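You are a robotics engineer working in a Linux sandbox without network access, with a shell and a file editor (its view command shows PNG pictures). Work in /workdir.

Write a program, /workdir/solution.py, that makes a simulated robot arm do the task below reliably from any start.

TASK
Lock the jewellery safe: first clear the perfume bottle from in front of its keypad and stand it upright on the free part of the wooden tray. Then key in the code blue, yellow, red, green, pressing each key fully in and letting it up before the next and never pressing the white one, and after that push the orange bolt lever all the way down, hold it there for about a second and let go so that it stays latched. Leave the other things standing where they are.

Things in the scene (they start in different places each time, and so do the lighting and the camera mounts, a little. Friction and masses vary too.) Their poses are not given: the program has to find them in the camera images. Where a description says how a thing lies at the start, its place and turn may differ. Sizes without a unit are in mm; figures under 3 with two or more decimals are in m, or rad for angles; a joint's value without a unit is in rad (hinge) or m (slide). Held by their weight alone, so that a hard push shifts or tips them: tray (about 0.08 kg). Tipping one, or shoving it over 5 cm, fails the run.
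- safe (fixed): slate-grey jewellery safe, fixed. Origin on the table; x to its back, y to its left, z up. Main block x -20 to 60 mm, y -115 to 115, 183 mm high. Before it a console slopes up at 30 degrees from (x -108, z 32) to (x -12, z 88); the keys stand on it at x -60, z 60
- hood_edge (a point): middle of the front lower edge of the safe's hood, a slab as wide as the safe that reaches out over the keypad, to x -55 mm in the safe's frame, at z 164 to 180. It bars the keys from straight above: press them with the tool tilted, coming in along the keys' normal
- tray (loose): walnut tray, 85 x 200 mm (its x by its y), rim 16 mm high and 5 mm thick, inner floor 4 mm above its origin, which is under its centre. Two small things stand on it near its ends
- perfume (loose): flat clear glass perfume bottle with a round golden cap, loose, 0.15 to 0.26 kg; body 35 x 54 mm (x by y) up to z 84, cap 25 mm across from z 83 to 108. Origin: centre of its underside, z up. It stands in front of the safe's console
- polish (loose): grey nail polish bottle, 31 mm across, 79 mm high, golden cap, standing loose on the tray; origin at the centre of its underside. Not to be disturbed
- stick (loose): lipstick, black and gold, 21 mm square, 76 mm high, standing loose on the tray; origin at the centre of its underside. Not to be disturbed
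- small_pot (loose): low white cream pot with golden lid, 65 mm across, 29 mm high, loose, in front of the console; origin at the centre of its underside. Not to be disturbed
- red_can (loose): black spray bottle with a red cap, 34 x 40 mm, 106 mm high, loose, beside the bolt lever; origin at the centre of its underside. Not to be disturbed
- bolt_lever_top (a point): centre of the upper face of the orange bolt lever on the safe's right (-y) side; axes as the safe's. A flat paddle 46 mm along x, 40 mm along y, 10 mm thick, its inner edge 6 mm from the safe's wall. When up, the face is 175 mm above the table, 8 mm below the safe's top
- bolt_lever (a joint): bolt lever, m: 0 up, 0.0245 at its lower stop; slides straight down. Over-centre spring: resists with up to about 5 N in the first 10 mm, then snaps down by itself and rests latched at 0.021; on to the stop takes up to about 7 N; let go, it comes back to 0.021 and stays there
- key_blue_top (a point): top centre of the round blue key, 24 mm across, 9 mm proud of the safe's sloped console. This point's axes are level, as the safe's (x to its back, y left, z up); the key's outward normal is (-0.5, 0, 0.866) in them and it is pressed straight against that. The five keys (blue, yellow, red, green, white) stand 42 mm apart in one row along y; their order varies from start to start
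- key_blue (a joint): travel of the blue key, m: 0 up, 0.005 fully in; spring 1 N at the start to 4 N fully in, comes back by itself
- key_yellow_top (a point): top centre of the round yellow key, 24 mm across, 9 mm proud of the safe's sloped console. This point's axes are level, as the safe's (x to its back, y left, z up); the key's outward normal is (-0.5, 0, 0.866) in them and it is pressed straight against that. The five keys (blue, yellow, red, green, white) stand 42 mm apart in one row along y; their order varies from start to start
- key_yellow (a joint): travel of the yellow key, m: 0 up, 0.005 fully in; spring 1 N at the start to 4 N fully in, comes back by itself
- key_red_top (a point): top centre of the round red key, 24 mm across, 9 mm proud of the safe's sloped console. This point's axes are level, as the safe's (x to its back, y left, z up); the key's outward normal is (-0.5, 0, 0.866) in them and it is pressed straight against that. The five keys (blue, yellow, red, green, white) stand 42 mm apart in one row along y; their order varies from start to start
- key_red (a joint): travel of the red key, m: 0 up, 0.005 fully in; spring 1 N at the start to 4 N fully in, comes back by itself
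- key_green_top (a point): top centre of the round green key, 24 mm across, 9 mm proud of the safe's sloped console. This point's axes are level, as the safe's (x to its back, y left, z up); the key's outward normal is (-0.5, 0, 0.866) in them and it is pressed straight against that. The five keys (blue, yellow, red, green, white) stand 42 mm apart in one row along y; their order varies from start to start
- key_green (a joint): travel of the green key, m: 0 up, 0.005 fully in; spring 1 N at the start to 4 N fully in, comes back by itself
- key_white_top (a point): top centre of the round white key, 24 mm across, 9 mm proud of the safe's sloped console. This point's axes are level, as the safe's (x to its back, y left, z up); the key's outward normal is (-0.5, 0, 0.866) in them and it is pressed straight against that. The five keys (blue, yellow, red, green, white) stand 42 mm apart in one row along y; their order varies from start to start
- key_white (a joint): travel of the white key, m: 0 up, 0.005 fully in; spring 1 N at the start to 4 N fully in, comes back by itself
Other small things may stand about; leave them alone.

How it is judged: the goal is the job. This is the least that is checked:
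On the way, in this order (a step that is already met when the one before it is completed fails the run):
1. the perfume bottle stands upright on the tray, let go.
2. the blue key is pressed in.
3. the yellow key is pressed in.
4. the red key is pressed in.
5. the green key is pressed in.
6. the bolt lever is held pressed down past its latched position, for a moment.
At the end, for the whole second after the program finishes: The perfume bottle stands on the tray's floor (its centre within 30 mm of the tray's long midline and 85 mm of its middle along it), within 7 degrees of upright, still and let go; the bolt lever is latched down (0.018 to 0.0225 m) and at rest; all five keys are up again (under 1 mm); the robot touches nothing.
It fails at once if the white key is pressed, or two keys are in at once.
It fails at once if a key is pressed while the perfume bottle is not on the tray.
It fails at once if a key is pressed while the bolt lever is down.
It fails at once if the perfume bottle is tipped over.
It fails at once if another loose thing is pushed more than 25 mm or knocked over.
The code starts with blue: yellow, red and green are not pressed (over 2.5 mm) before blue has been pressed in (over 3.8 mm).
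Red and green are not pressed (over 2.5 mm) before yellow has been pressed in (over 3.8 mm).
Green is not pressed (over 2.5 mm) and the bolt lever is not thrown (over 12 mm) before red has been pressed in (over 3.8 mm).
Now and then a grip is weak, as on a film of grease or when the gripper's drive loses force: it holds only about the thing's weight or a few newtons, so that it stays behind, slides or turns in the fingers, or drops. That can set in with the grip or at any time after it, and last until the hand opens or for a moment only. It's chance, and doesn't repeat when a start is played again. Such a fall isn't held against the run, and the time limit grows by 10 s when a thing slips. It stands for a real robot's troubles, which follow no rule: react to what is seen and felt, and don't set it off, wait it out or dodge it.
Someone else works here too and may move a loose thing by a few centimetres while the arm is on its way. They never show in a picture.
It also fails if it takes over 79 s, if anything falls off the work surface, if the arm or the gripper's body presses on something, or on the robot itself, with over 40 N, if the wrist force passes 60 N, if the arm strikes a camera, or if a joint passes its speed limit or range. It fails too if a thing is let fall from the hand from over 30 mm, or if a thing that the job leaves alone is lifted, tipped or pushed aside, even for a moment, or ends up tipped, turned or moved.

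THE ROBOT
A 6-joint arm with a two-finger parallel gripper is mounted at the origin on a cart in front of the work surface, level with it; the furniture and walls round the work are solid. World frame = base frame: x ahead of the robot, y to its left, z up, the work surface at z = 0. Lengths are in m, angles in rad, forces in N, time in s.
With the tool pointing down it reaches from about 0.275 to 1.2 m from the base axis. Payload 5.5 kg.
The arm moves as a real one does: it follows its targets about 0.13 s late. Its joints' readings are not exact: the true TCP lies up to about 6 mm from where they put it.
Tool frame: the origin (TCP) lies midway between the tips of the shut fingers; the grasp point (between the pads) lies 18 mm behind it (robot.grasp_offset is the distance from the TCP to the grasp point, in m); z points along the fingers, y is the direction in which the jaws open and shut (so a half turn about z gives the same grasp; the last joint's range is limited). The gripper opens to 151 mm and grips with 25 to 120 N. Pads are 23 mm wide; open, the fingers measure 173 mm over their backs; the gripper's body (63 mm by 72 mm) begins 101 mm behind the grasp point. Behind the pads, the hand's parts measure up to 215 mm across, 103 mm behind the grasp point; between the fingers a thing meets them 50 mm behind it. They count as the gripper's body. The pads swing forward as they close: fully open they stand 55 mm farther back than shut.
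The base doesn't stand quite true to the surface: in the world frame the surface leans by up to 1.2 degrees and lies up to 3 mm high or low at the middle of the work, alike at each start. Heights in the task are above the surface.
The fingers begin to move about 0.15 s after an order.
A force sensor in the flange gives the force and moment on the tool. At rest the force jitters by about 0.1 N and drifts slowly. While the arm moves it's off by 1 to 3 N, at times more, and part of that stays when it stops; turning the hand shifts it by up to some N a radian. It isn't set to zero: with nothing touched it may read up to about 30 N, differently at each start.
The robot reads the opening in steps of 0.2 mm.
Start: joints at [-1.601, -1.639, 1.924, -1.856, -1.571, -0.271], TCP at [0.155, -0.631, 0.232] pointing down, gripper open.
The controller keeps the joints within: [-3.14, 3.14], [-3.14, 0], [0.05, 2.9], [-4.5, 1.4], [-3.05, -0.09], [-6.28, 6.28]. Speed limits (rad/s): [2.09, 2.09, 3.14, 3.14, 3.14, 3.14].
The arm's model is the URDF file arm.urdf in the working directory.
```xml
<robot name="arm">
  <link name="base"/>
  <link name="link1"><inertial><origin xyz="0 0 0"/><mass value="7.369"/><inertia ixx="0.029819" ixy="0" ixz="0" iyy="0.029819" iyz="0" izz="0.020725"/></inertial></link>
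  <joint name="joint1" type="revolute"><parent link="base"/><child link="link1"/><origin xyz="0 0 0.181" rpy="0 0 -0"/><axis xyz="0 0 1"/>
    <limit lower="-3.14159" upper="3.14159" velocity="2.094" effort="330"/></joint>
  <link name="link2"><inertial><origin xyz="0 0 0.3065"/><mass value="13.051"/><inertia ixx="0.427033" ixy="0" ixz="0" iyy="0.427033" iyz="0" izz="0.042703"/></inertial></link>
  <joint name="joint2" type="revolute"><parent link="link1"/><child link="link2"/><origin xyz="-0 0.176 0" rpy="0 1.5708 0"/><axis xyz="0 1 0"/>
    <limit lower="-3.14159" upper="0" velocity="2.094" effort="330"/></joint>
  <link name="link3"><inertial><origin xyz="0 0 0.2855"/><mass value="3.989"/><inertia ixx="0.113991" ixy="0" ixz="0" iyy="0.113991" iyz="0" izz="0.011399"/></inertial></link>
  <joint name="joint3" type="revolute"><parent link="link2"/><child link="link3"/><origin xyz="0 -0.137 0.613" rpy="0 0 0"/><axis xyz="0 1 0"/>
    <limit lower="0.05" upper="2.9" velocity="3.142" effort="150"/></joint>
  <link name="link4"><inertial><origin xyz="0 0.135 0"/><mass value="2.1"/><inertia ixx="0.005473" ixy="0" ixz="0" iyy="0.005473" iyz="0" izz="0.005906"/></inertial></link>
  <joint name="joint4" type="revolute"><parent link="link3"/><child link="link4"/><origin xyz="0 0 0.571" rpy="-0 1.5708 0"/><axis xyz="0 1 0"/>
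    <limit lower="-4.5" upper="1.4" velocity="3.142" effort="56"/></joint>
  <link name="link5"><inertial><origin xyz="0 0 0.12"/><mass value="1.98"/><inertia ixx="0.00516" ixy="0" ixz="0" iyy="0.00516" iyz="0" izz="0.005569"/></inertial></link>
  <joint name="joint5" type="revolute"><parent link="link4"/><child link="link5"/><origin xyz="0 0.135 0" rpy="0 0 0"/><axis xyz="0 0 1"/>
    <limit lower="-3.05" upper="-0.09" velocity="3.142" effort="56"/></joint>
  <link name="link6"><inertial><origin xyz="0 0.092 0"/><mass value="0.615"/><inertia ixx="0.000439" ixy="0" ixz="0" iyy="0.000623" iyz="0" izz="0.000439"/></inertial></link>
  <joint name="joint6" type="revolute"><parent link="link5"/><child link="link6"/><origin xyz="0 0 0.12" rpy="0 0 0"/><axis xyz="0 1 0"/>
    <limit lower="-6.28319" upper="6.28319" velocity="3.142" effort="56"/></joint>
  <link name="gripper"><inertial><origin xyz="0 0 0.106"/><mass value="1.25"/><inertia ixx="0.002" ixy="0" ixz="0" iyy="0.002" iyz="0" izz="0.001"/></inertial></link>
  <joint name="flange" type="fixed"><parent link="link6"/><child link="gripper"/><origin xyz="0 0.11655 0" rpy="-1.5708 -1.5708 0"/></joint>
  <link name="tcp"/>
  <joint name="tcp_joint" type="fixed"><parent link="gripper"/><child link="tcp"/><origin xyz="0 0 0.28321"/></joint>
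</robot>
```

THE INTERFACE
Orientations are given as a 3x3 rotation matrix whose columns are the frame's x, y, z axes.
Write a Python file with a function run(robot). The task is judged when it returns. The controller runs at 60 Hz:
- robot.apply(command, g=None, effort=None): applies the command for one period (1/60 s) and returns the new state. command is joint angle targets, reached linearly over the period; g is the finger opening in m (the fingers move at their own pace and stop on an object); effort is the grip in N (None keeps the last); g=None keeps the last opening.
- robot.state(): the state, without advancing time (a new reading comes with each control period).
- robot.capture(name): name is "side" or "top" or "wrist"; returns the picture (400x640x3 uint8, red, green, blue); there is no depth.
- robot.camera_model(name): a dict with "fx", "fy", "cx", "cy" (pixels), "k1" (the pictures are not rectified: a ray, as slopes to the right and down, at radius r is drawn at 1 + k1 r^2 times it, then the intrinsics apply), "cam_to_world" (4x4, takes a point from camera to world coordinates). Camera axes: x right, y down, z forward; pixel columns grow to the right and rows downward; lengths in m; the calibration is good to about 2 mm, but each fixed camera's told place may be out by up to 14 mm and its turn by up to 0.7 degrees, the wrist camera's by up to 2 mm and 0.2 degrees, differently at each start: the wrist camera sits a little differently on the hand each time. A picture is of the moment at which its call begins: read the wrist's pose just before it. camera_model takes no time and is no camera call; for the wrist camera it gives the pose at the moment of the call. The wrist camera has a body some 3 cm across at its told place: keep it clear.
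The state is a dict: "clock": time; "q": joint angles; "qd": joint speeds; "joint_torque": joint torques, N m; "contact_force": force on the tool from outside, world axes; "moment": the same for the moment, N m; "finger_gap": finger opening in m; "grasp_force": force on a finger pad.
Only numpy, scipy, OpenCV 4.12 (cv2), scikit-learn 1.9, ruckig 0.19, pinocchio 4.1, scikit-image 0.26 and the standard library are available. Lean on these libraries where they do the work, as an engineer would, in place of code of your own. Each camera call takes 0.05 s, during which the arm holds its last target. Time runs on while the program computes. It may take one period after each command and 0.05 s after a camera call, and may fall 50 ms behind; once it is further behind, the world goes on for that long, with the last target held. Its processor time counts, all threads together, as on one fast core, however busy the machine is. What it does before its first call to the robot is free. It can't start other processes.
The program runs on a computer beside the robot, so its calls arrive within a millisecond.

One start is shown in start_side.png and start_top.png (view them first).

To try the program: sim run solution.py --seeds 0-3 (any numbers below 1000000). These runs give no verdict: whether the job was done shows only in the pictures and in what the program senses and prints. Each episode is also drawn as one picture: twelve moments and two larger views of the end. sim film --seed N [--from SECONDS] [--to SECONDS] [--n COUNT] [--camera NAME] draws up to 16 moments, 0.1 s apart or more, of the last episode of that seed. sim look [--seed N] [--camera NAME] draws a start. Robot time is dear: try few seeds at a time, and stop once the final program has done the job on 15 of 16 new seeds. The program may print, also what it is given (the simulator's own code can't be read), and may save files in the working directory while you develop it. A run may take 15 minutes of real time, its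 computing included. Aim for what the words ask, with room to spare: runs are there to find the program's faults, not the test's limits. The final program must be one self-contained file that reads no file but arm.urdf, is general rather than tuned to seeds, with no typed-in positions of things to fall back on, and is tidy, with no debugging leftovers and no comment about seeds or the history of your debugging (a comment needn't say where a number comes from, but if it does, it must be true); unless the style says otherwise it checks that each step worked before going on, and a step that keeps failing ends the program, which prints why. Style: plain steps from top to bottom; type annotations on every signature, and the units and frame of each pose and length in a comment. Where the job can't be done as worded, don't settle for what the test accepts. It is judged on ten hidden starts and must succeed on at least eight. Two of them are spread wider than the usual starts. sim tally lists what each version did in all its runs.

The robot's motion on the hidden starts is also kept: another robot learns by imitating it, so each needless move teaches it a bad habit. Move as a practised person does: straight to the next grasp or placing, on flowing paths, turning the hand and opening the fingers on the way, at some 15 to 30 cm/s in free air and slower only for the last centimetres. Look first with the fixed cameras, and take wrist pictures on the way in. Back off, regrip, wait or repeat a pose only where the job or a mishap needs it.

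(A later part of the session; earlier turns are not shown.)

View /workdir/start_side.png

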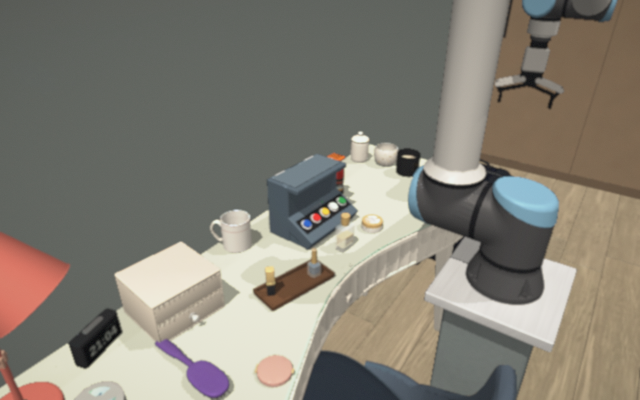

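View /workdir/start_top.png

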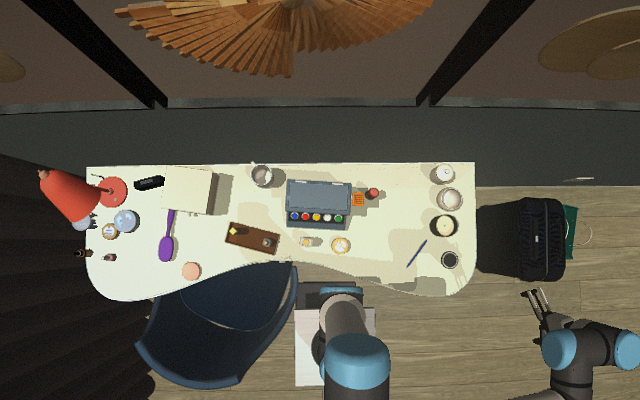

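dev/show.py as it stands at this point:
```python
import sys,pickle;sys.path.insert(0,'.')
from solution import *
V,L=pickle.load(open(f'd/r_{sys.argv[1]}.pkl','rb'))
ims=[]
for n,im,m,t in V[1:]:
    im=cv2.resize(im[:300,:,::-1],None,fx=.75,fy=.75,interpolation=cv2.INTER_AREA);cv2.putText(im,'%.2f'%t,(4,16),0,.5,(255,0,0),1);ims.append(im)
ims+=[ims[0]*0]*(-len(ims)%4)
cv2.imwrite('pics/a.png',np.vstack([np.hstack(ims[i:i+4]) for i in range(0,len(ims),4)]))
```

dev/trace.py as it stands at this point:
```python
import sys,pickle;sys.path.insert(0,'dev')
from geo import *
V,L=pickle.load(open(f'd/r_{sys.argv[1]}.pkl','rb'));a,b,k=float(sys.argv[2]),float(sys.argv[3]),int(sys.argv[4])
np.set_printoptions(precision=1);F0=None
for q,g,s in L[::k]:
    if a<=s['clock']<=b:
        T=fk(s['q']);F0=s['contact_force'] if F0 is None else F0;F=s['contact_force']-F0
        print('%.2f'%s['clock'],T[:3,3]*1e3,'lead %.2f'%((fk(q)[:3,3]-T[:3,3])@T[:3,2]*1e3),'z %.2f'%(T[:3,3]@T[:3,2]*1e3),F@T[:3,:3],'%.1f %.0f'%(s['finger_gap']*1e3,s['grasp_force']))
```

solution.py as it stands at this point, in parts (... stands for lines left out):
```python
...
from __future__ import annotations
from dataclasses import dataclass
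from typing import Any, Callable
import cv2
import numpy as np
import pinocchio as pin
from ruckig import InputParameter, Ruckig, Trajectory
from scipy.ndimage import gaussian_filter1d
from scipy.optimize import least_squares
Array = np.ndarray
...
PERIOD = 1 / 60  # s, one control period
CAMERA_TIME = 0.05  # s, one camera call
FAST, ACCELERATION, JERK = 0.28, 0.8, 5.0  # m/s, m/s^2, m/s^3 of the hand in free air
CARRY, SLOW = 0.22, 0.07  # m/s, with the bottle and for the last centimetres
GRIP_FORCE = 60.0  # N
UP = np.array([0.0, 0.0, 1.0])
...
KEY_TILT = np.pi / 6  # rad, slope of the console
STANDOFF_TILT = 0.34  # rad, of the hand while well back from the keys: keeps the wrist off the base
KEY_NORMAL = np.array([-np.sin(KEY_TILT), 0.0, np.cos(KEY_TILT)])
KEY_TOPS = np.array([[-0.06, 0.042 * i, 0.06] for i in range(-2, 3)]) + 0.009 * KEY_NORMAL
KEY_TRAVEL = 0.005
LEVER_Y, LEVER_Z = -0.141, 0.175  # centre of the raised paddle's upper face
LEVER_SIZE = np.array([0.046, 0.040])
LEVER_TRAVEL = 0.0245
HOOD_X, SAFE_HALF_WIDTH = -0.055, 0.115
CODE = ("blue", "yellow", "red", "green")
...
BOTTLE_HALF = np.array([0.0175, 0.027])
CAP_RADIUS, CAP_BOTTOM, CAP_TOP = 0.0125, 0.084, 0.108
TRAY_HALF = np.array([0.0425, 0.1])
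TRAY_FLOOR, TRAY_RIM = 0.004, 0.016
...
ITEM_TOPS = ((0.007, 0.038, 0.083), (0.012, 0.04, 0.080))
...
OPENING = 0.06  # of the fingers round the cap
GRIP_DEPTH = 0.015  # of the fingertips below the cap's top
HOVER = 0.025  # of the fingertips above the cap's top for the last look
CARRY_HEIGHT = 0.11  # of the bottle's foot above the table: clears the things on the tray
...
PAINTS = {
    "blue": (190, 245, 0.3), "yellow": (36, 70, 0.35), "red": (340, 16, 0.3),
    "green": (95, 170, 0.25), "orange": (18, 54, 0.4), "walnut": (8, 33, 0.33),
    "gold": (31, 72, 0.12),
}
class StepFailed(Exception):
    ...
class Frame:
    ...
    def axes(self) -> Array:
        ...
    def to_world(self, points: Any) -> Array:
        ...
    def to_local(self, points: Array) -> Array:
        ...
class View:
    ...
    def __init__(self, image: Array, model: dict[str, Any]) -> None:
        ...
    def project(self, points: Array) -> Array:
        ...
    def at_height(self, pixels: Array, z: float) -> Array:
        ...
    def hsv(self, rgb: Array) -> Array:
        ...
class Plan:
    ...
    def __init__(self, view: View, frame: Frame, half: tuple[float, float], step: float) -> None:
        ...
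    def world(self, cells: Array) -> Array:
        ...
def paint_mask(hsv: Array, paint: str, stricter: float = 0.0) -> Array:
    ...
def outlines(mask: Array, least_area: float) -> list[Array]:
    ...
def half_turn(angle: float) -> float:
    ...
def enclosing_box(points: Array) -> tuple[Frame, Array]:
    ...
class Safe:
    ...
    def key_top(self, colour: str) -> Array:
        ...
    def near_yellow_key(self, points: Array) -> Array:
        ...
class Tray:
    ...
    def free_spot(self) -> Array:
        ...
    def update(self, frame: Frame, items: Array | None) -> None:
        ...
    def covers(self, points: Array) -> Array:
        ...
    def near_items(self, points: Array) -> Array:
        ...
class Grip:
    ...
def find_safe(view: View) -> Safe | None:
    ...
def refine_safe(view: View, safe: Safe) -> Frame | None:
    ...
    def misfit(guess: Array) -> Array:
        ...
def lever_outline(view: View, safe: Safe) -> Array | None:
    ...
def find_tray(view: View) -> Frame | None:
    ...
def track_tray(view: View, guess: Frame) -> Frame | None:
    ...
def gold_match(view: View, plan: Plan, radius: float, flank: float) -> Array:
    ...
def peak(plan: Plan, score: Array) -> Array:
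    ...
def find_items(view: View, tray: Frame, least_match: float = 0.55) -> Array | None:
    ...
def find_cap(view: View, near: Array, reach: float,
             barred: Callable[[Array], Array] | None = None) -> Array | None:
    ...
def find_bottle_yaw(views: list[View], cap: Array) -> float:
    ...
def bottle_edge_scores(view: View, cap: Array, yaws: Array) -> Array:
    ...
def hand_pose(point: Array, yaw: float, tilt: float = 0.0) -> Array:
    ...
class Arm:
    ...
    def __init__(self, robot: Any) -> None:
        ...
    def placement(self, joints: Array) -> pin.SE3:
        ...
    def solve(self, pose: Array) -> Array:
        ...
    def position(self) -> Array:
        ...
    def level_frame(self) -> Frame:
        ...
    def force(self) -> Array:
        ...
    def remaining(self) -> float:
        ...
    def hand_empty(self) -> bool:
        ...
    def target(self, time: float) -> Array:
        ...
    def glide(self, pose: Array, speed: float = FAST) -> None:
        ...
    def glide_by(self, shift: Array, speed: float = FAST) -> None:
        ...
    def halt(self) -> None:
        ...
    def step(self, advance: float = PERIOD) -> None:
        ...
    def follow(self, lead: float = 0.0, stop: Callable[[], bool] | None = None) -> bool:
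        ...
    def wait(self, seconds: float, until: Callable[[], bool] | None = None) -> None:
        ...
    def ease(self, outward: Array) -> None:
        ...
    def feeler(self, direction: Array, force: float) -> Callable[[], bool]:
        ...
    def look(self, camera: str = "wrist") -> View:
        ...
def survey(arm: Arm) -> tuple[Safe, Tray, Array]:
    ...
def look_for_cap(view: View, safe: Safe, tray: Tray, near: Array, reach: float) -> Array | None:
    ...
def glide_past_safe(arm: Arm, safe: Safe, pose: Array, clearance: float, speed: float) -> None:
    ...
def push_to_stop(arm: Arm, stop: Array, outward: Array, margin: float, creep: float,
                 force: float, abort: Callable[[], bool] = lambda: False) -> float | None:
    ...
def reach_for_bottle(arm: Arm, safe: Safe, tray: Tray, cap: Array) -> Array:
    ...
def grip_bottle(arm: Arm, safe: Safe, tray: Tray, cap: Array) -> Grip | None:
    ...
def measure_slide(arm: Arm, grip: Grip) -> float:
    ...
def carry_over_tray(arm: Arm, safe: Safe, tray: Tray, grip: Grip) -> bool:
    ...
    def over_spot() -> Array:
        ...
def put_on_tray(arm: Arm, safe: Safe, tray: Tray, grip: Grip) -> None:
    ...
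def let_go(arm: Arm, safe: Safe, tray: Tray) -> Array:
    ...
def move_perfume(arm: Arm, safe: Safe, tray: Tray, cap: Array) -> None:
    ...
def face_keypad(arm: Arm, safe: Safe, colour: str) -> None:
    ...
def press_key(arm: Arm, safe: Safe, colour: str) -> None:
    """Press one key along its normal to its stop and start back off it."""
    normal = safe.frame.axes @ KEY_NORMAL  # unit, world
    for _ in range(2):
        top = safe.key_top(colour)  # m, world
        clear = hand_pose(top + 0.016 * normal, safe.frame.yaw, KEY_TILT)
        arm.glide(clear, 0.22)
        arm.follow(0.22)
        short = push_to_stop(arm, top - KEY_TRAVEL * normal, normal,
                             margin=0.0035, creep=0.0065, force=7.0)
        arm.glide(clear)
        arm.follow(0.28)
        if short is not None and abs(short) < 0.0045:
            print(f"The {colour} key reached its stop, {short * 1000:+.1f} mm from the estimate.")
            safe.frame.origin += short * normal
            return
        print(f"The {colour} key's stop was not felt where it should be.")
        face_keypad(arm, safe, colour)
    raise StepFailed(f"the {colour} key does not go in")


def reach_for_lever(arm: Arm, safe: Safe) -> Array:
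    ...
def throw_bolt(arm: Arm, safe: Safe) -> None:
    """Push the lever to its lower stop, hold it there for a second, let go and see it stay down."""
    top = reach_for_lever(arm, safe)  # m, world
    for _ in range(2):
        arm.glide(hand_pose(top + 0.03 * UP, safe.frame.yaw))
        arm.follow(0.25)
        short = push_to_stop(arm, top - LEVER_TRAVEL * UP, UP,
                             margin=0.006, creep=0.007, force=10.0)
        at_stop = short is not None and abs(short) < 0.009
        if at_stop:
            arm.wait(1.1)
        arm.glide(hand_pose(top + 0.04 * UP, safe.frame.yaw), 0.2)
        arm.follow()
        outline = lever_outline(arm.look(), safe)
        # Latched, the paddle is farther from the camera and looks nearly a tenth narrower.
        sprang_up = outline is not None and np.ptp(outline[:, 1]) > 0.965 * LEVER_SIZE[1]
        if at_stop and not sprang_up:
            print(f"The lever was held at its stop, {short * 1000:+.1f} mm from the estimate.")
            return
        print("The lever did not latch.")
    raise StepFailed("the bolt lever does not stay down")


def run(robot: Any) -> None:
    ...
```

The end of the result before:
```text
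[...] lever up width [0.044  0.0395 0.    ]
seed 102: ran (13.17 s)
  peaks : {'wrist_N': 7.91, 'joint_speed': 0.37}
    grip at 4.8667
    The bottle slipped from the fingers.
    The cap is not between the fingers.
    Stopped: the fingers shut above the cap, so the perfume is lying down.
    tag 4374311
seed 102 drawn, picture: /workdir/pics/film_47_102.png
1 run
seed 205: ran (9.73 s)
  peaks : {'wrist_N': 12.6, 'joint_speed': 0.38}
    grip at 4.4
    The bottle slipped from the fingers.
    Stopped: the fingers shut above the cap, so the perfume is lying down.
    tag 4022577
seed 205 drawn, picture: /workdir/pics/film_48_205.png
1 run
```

```bash
cd /workdir; python dev/show.py 4022577; cp pics/a.png pics/b.png; python dev/show.py 4374311; python -c "
import cv2,numpy as np
cv2.imwrite('pics/a.png',np.vstack([cv2.imread('pics/b.png'),cv2.imread('pics/a.png')]))"; python dev/trace.py 4022577 4.4 5.4 3; sim film --seed 205 --from 4.6 --to 6.1 --n 16 --camera wrist; sim tally | tail -7
```

View /workdir/pics/a.png

```text
4.42 [446.8   6.6  93.7] lead 0.68 z -93.10 [0. 0. 0.] 20.8 60
4.47 [446.7   6.6  93.6] lead 0.39 z -93.13 [-2.  -1.2 -4.8] 20.8 61
4.52 [446.6   6.6  93.7] lead -0.67 z -93.20 [-1.1 -1.  -1.7] 20.8 61
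4.57 [446.4   6.7  93.8] lead -3.07 z -93.59 [0.5 0.6 7.2] 20.8 61
4.62 [446.    6.9  94.5] lead -6.78 z -94.69 [0.  0.2 8.1] 20.8 61
4.67 [445.8   6.9  96.7] lead -11.06 z -97.08 [ 0.8 -0.2  8.7] 20.8 61
4.72 [445.7   7.  100.7] lead -15.52 z -101.16 [ 1.  -0.8  8.8] 20.8 61
4.77 [445.7   7.  106.5] lead -19.55 z -107.04 [ 0.4 -0.9  8.8] 20.8 61
4.82 [445.7   7.  114.1] lead -22.68 z -114.67 [1.  0.3 7.6] 20.8 61
4.87 [445.8   6.9 123.3] lead -24.54 z -123.75 [0.7 0.5 8.1] 20.8 61
4.92 [446.    7.  133.4] lead -25.39 z -133.81 [0.1 1.  6.3] 27.1 0
4.97 [446.2   7.3 144.2] lead -25.41 z -144.36 [0.2 0.3 6.5] 28.9 0
5.02 [446.5   8.4 155. ] lead -24.45 z -155.11 [-0.   1.9  5.4] 28.9 0
5.07 [446.8  10.7 165.7] lead -22.29 z -165.65 [0.8 1.  5.3] 27.6 0
5.12 [447.4  14.7 175.6] lead -18.91 z -175.45 [0.4 1.1 5.4] 20.1 0
5.17 [448.1  20.5 184.3] lead -13.48 z -184.01 [1.1 0.8 3.9] 12.0 0
5.22 [448.9  27.4 191.1] lead -6.64 z -190.66 [ 1.1 -3.2  2.3] 4.1 0
5.27 [449.4  32.  195.1] lead -2.65 z -194.47 [ 0.9 -1.9  4. ] 0.2 0
5.32 [449.5  34.4 196.8] lead -0.92 z -196.31 [ 1.3 -0.8  4.7] 1.6 0
5.37 [449.4  35.5 197.4] lead -0.31 z -197.10 [ 1.  -0.3  5. ] 9.0 0
picture: /workdir/pics/part_1_205.png
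version 8, dev/rec.py: 12 runs, on seeds 100-111; peak wrist force 19 N, highest fall 0 mm, largest shift of a thing to be left alone 0 mm
version 9, dev/inject.py: 1 runs, on seeds 106; peak wrist force 19 N, highest fall 0 mm, largest shift of a thing to be left alone 0 mm
version 10, dev/inject.py: 1 runs, on seeds 100; peak wrist force 19 N, highest fall 0 mm, largest shift of a thing to be left alone 0 mm
version 11, dev/inject.py: 1 runs, on seeds 101; peak wrist force 10 N, highest fall 70 mm, largest shift of a thing to be left alone 0 mm
version 12, dev/inject.py: 1 runs, on seeds 102; peak wrist force 8 N, highest fall 58 mm, largest shift of a thing to be left alone 135 mm
version 13, dev/inject.py: 1 runs, on seeds 205; peak wrist force 13 N, highest fall 20 mm, largest shift of a thing to be left alone 29 mm
The program as it stands hasn't run.
```

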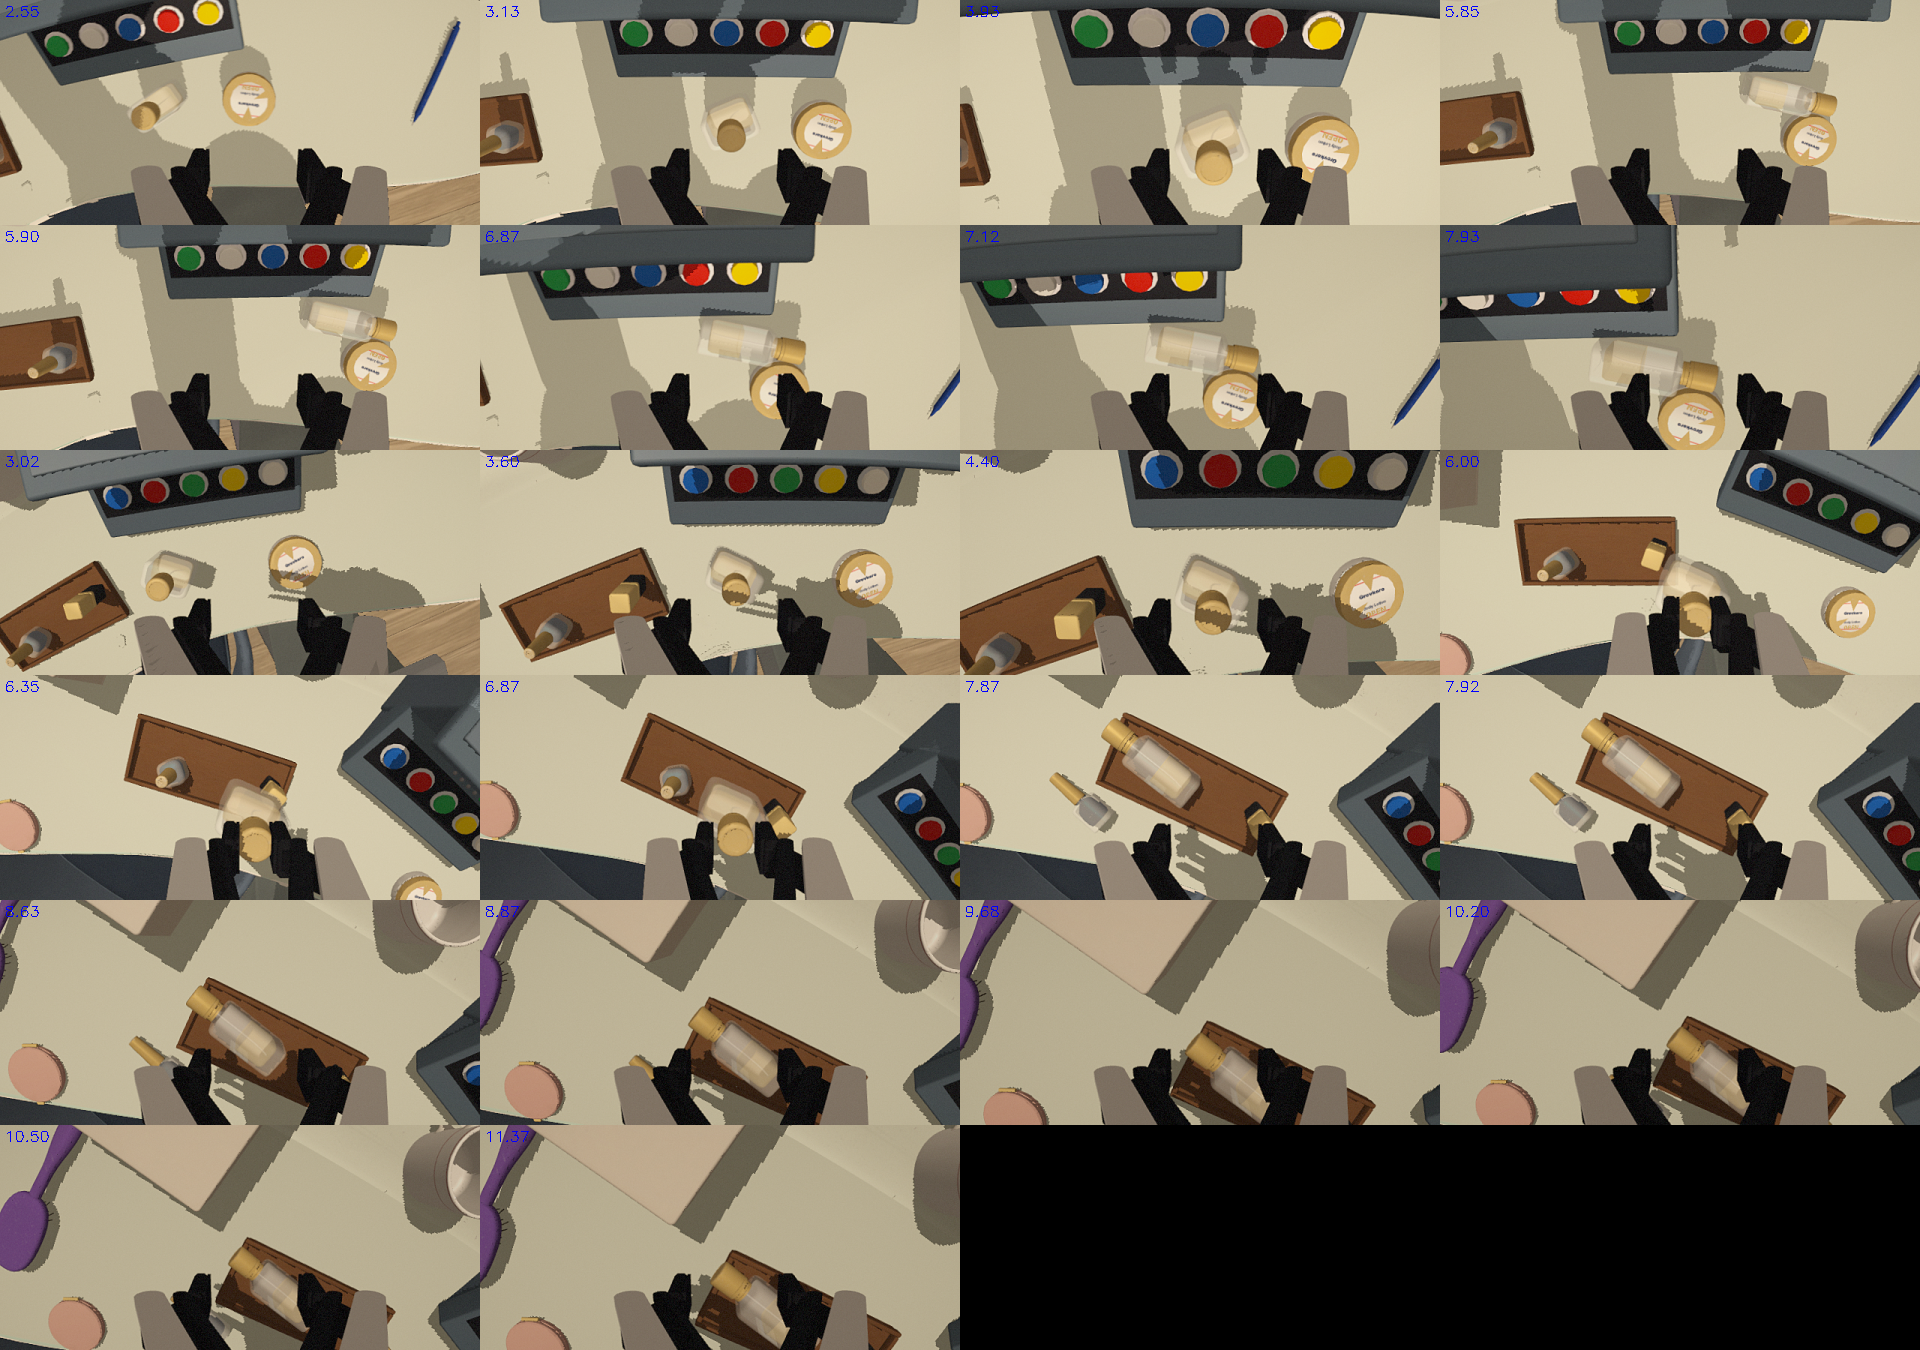

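View /workdir/pics/part_1_205.png

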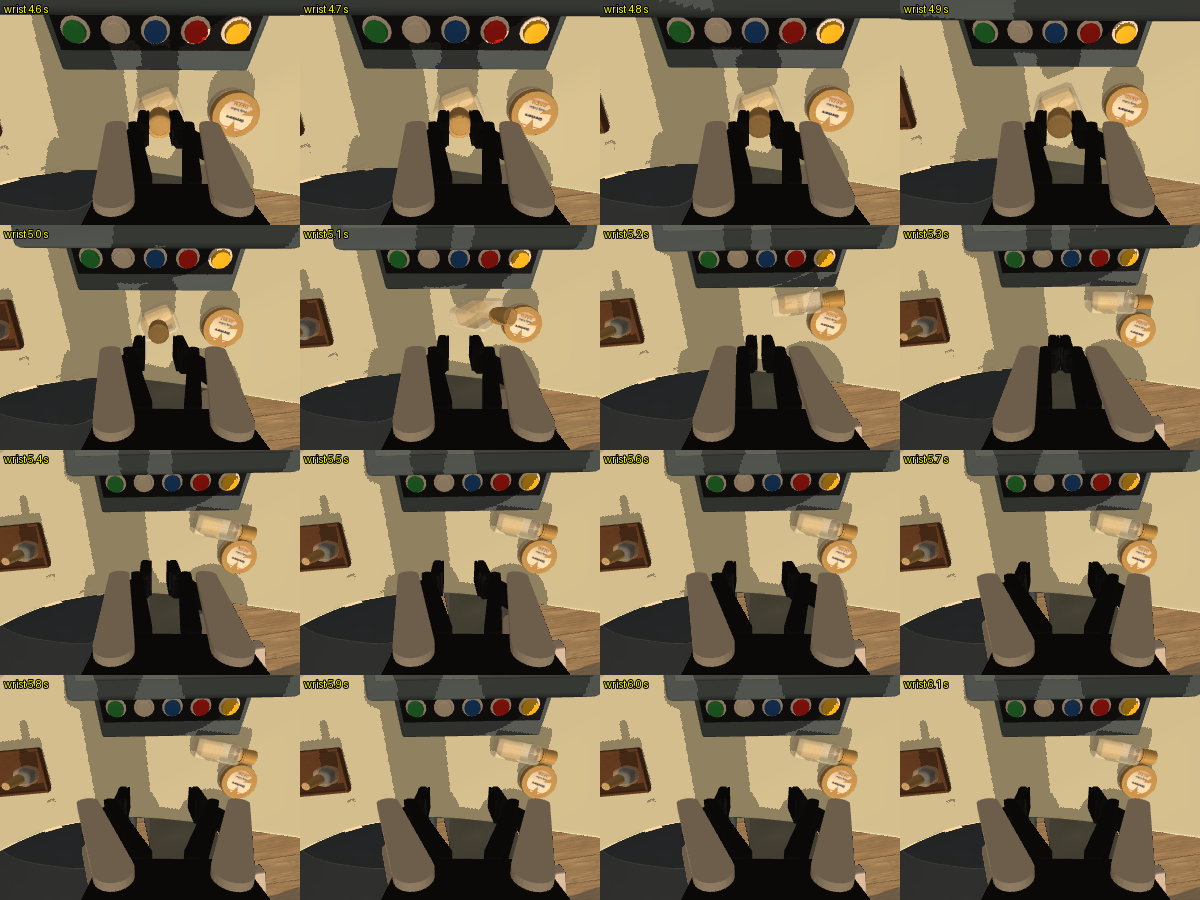

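```bash
cd /workdir; sim run solution.py --seeds 300-315 | grep -v -e printed: -e picture | sed 's/(forces.*limit)//;s/ key reached its stop,//;s/ mm from the estimate.//;s/The //' | tr -s ' \n' ' ' | sed 's/seed /\nseed /g'; echo; sim tally | tail -3
```

```text

seed 300: ran (25.97 s) peaks : {'wrist_N': 16.67, 'joint_speed': 0.42} perfume stands on the tray, 1 mm from the chosen spot. blue +0.4 yellow -0.1 red +0.1 green -0.0 lever was held at its stop, +1.2 perfume is on the tray, the code is in and the bolt is latched. 
seed 301: ran (25.13 s, 0.05 s of it while the program computed) peaks : {'wrist_N': 18.34, 'joint_speed': 0.38} perfume stands on the tray, 2 mm from the chosen spot. blue -0.0 yellow +0.4 red -0.2 green -0.4 lever was held at its stop, +2.4 perfume is on the tray, the code is in and the bolt is latched. 
seed 302: ran (24.98 s) peaks : {'wrist_N': 19.5, 'joint_speed': 0.4} perfume stands on the tray, 1 mm from the chosen spot. blue -0.3 yellow +0.1 red -0.2 green +0.1 lever was held at its stop, +2.5 perfume is on the tray, the code is in and the bolt is latched. 
seed 303: ran (26.08 s) peaks : {'wrist_N': 18.29, 'joint_speed': 0.42} perfume stands on the tray, 2 mm from the chosen spot. blue +0.9 yellow -0.7 red -0.3 green -0.2 lever was held at its stop, -0.5 perfume is on the tray, the code is in and the bolt is latched. 
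seed 304: ran (24.28 s) peaks : {'wrist_N': 17.56, 'joint_speed': 0.41} perfume stands on the tray, 2 mm from the chosen spot. blue +1.3 yellow -0.1 red +0.1 green +0.2 lever was held at its stop, +0.5 perfume is on the tray, the code is in and the bolt is latched. 
seed 305: ran (24.67 s) peaks : {'wrist_N': 17.83, 'joint_speed': 0.4} perfume stands on the tray, 1 mm from the chosen spot. blue +1.5 yellow +0.1 red -0.2 green +0.1 lever was held at its stop, +1.2 perfume is on the tray, the code is in and the bolt is latched. 
seed 306: ran (24.35 s) peaks : {'wrist_N': 17.48, 'joint_speed': 0.42} perfume stands on the tray, 1 mm from the chosen spot. blue +0.2 yellow +0.2 red -0.5 green -0.2 lever was held at its stop, +3.6 perfume is on the tray, the code is in and the bolt is latched. 
seed 307: ran (24.3 s) peaks : {'wrist_N': 18.21, 'joint_speed': 0.41} perfume stands on the tray, 2 mm from the chosen spot. blue +1.0 yellow -0.5 red +0.3 green +0.4 lever was held at its stop, +0.7 perfume is on the tray, the code is in and the bolt is latched. 
seed 308: ran (25.55 s) peaks : {'wrist_N': 18.51, 'joint_speed': 0.44} perfume stands on the tray, 2 mm from the chosen spot. blue +0.3 yellow -0.5 red +0.7 green +0.2 lever was held at its stop, -0.0 perfume is on the tray, the code is in and the bolt is latched. 
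seed 309: ran (24.52 s) peaks : {'wrist_N': 18.19, 'joint_speed': 0.44} perfume stands on the tray, 2 mm from the chosen spot. blue -0.2 yellow -0.3 red +0.7 green -0.2 lever was held at its stop, +1.8 perfume is on the tray, the code is in and the bolt is latched. 
seed 310: ran (31.68 s) peaks : {'wrist_N': 17.92, 'joint_speed': 0.4} bottle slipped from the fingers. bottle slipped from the fingers. perfume stands on the tray, 2 mm from the chosen spot. blue +0.3 yellow -0.4 red -0.2 green +0.4 lever was held at its stop, +0.8 perfume is on the tray, the code is in and the bolt is latched. 
seed 311: ran (24.33 s) peaks : {'wrist_N': 18.14, 'joint_speed': 0.41} perfume stands on the tray, 1 mm from the chosen spot. blue +2.5 yellow -0.5 red +0.1 green +0.5 lever was held at its stop, +1.2 perfume is on the tray, the code is in and the bolt is latched. 
seed 312: ran (25.1 s) peaks : {'wrist_N': 19.32, 'joint_speed': 0.44} perfume stands on the tray, 3 mm from the chosen spot. blue -0.0 yellow -0.1 red -0.3 green +0.5 lever was held at its stop, +0.9 perfume is on the tray, the code is in and the bolt is latched. 
seed 313: ran (25.63 s) peaks : {'wrist_N': 17.64, 'joint_speed': 0.42} perfume stands on the tray, 1 mm from the chosen spot. blue +0.5 yellow +0.2 red -0.9 green +0.4 lever was held at its stop, +0.8 perfume is on the tray, the code is in and the bolt is latched. 
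seed 314: ran (25.56 s, 0.06 s of it while the program computed) peaks : {'wrist_N': 17.27, 'joint_speed': 0.41} perfume stands on the tray, 2 mm from the chosen spot. blue -1.2 yellow +0.1 red +0.1 green -0.3 lever was held at its stop, +0.7 perfume is on the tray, the code is in and the bolt is latched. 
seed 315: ran (25.63 s) peaks : {'wrist_N': 18.18, 'joint_speed': 0.51} perfume stands on the tray, 3 mm from the chosen spot. blue -2.3 yellow -0.8 red +1.2 green -0.9 lever was held at its stop, +2.5 perfume is on the tray, the code is in and the bolt is latched. 16 run 
version 12, dev/inject.py: 1 runs, on seeds 102; peak wrist force 8 N, highest fall 58 mm, largest shift of a thing to be left alone 135 mm
version 13, dev/inject.py: 1 runs, on seeds 205; peak wrist force 13 N, highest fall 20 mm, largest shift of a thing to be left alone 29 mm
version 14, solution.py as it stands: 16 runs, on seeds 300-315; peak wrist force 20 N, highest fall 0 mm, largest shift of a thing to be left alone 0 mm
```

```bash
cd /workdir; sim film --seed 310 --from 4.2 --to 11.7 --n 16 --camera wrist; python - <<'E'
import cv2,glob,numpy as np,os
ims=[]
for s in range(300,316):
    f=max(glob.glob(f'pics/film_*_{s}.png'),key=os.path.getmtime);im=cv2.imread(f)
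    ims.append(np.hstack([cv2.resize(im[675+130:675+330,600+170:600+410],(300,250),interpolation=cv2.INTER_CUBIC),cv2.resize(im[450+70:450+210,900+80:900+180],(179,250),interpolation=cv2.INTER_CUBIC)]))
cv2.imwrite('pics/b.png',np.vstack([np.hstack(ims[i:i+4]) for i in range(0,16,4)]))
E
ls -t pics | head -3; grep -n -i -e dbg -e seed solution.py; python - <<'E'
import ast
t=ast.parse(open('/workdir/solution.py').read())
print([f.name for f in ast.walk(t) if isinstance(f,ast.FunctionDef) and (f.returns is None or any(a.annotation is None and a.arg!='self' for a in f.args.args))])
E
```

View /workdir/pics/b.png

View /workdir/pics/part_2_310.png

```text
picture: /workdir/pics/part_2_310.png
b.png
part_2_310.png
film_64_315.png
[]
```

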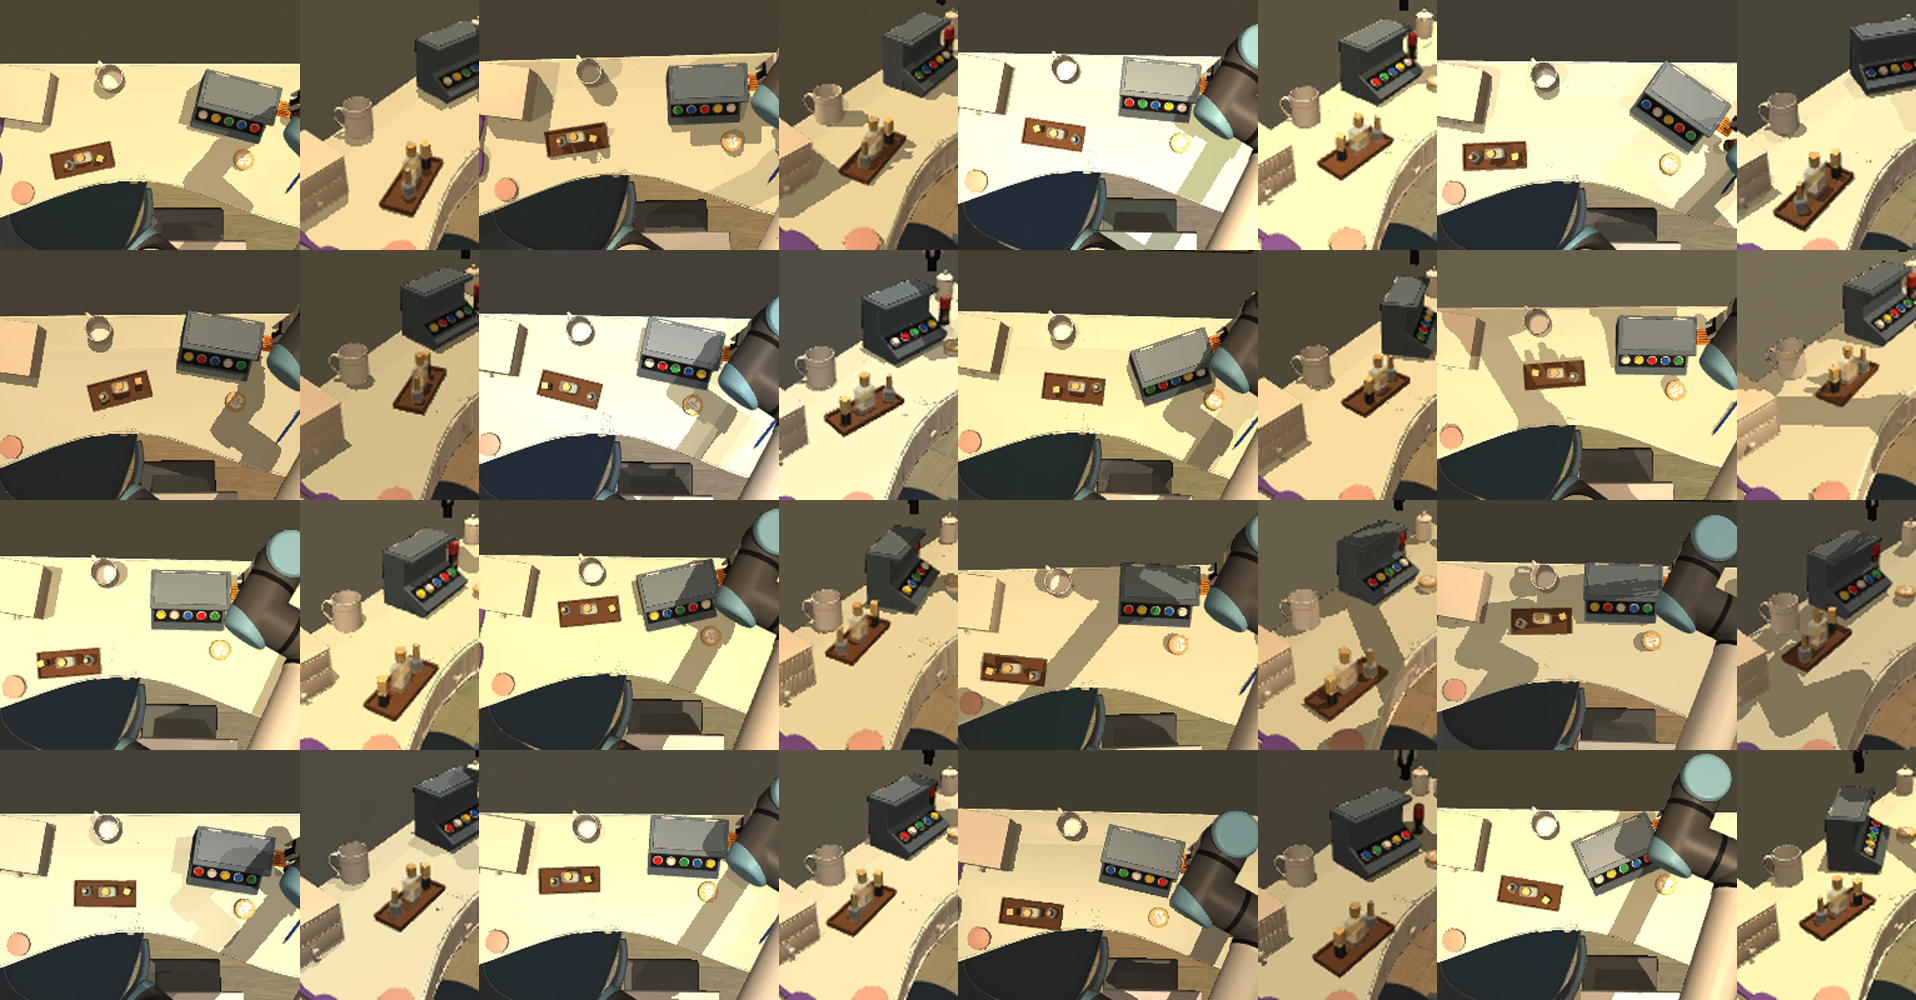

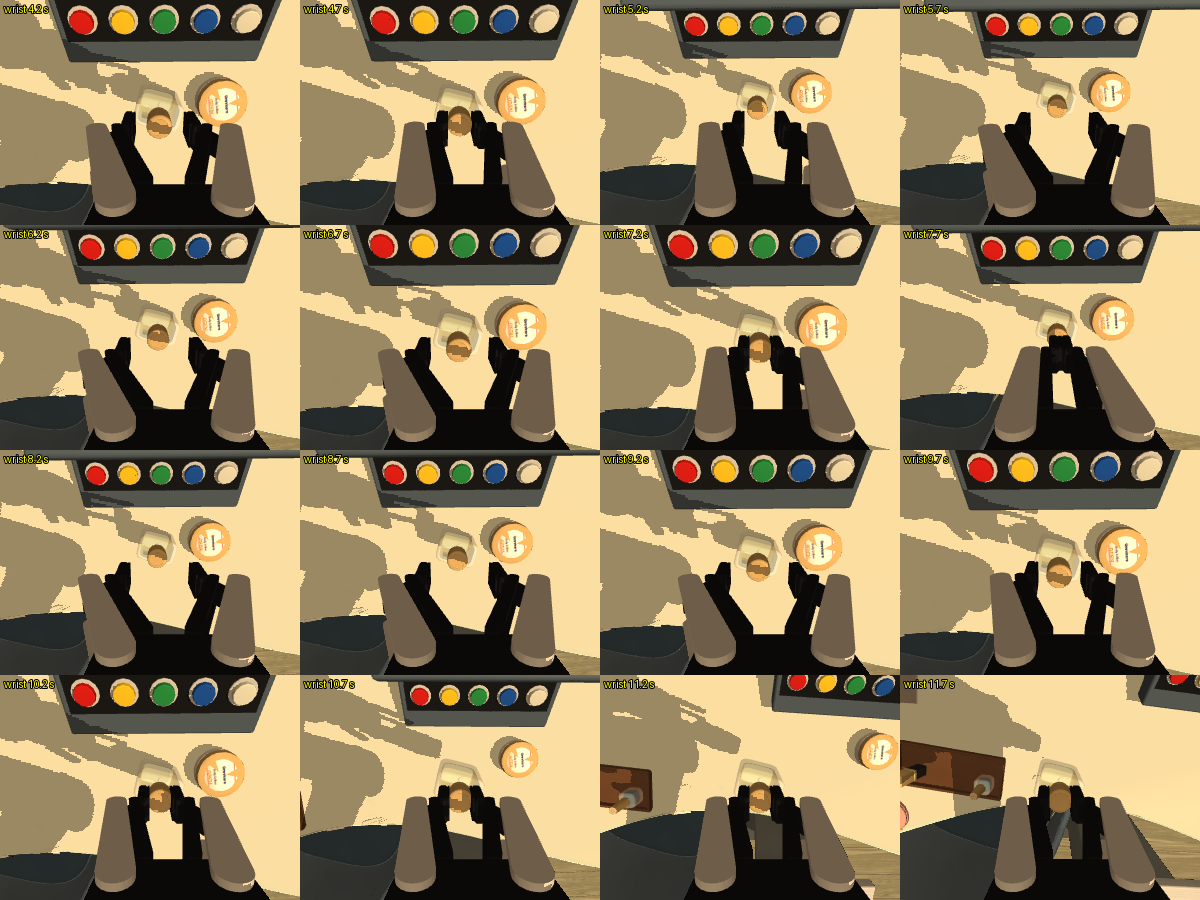

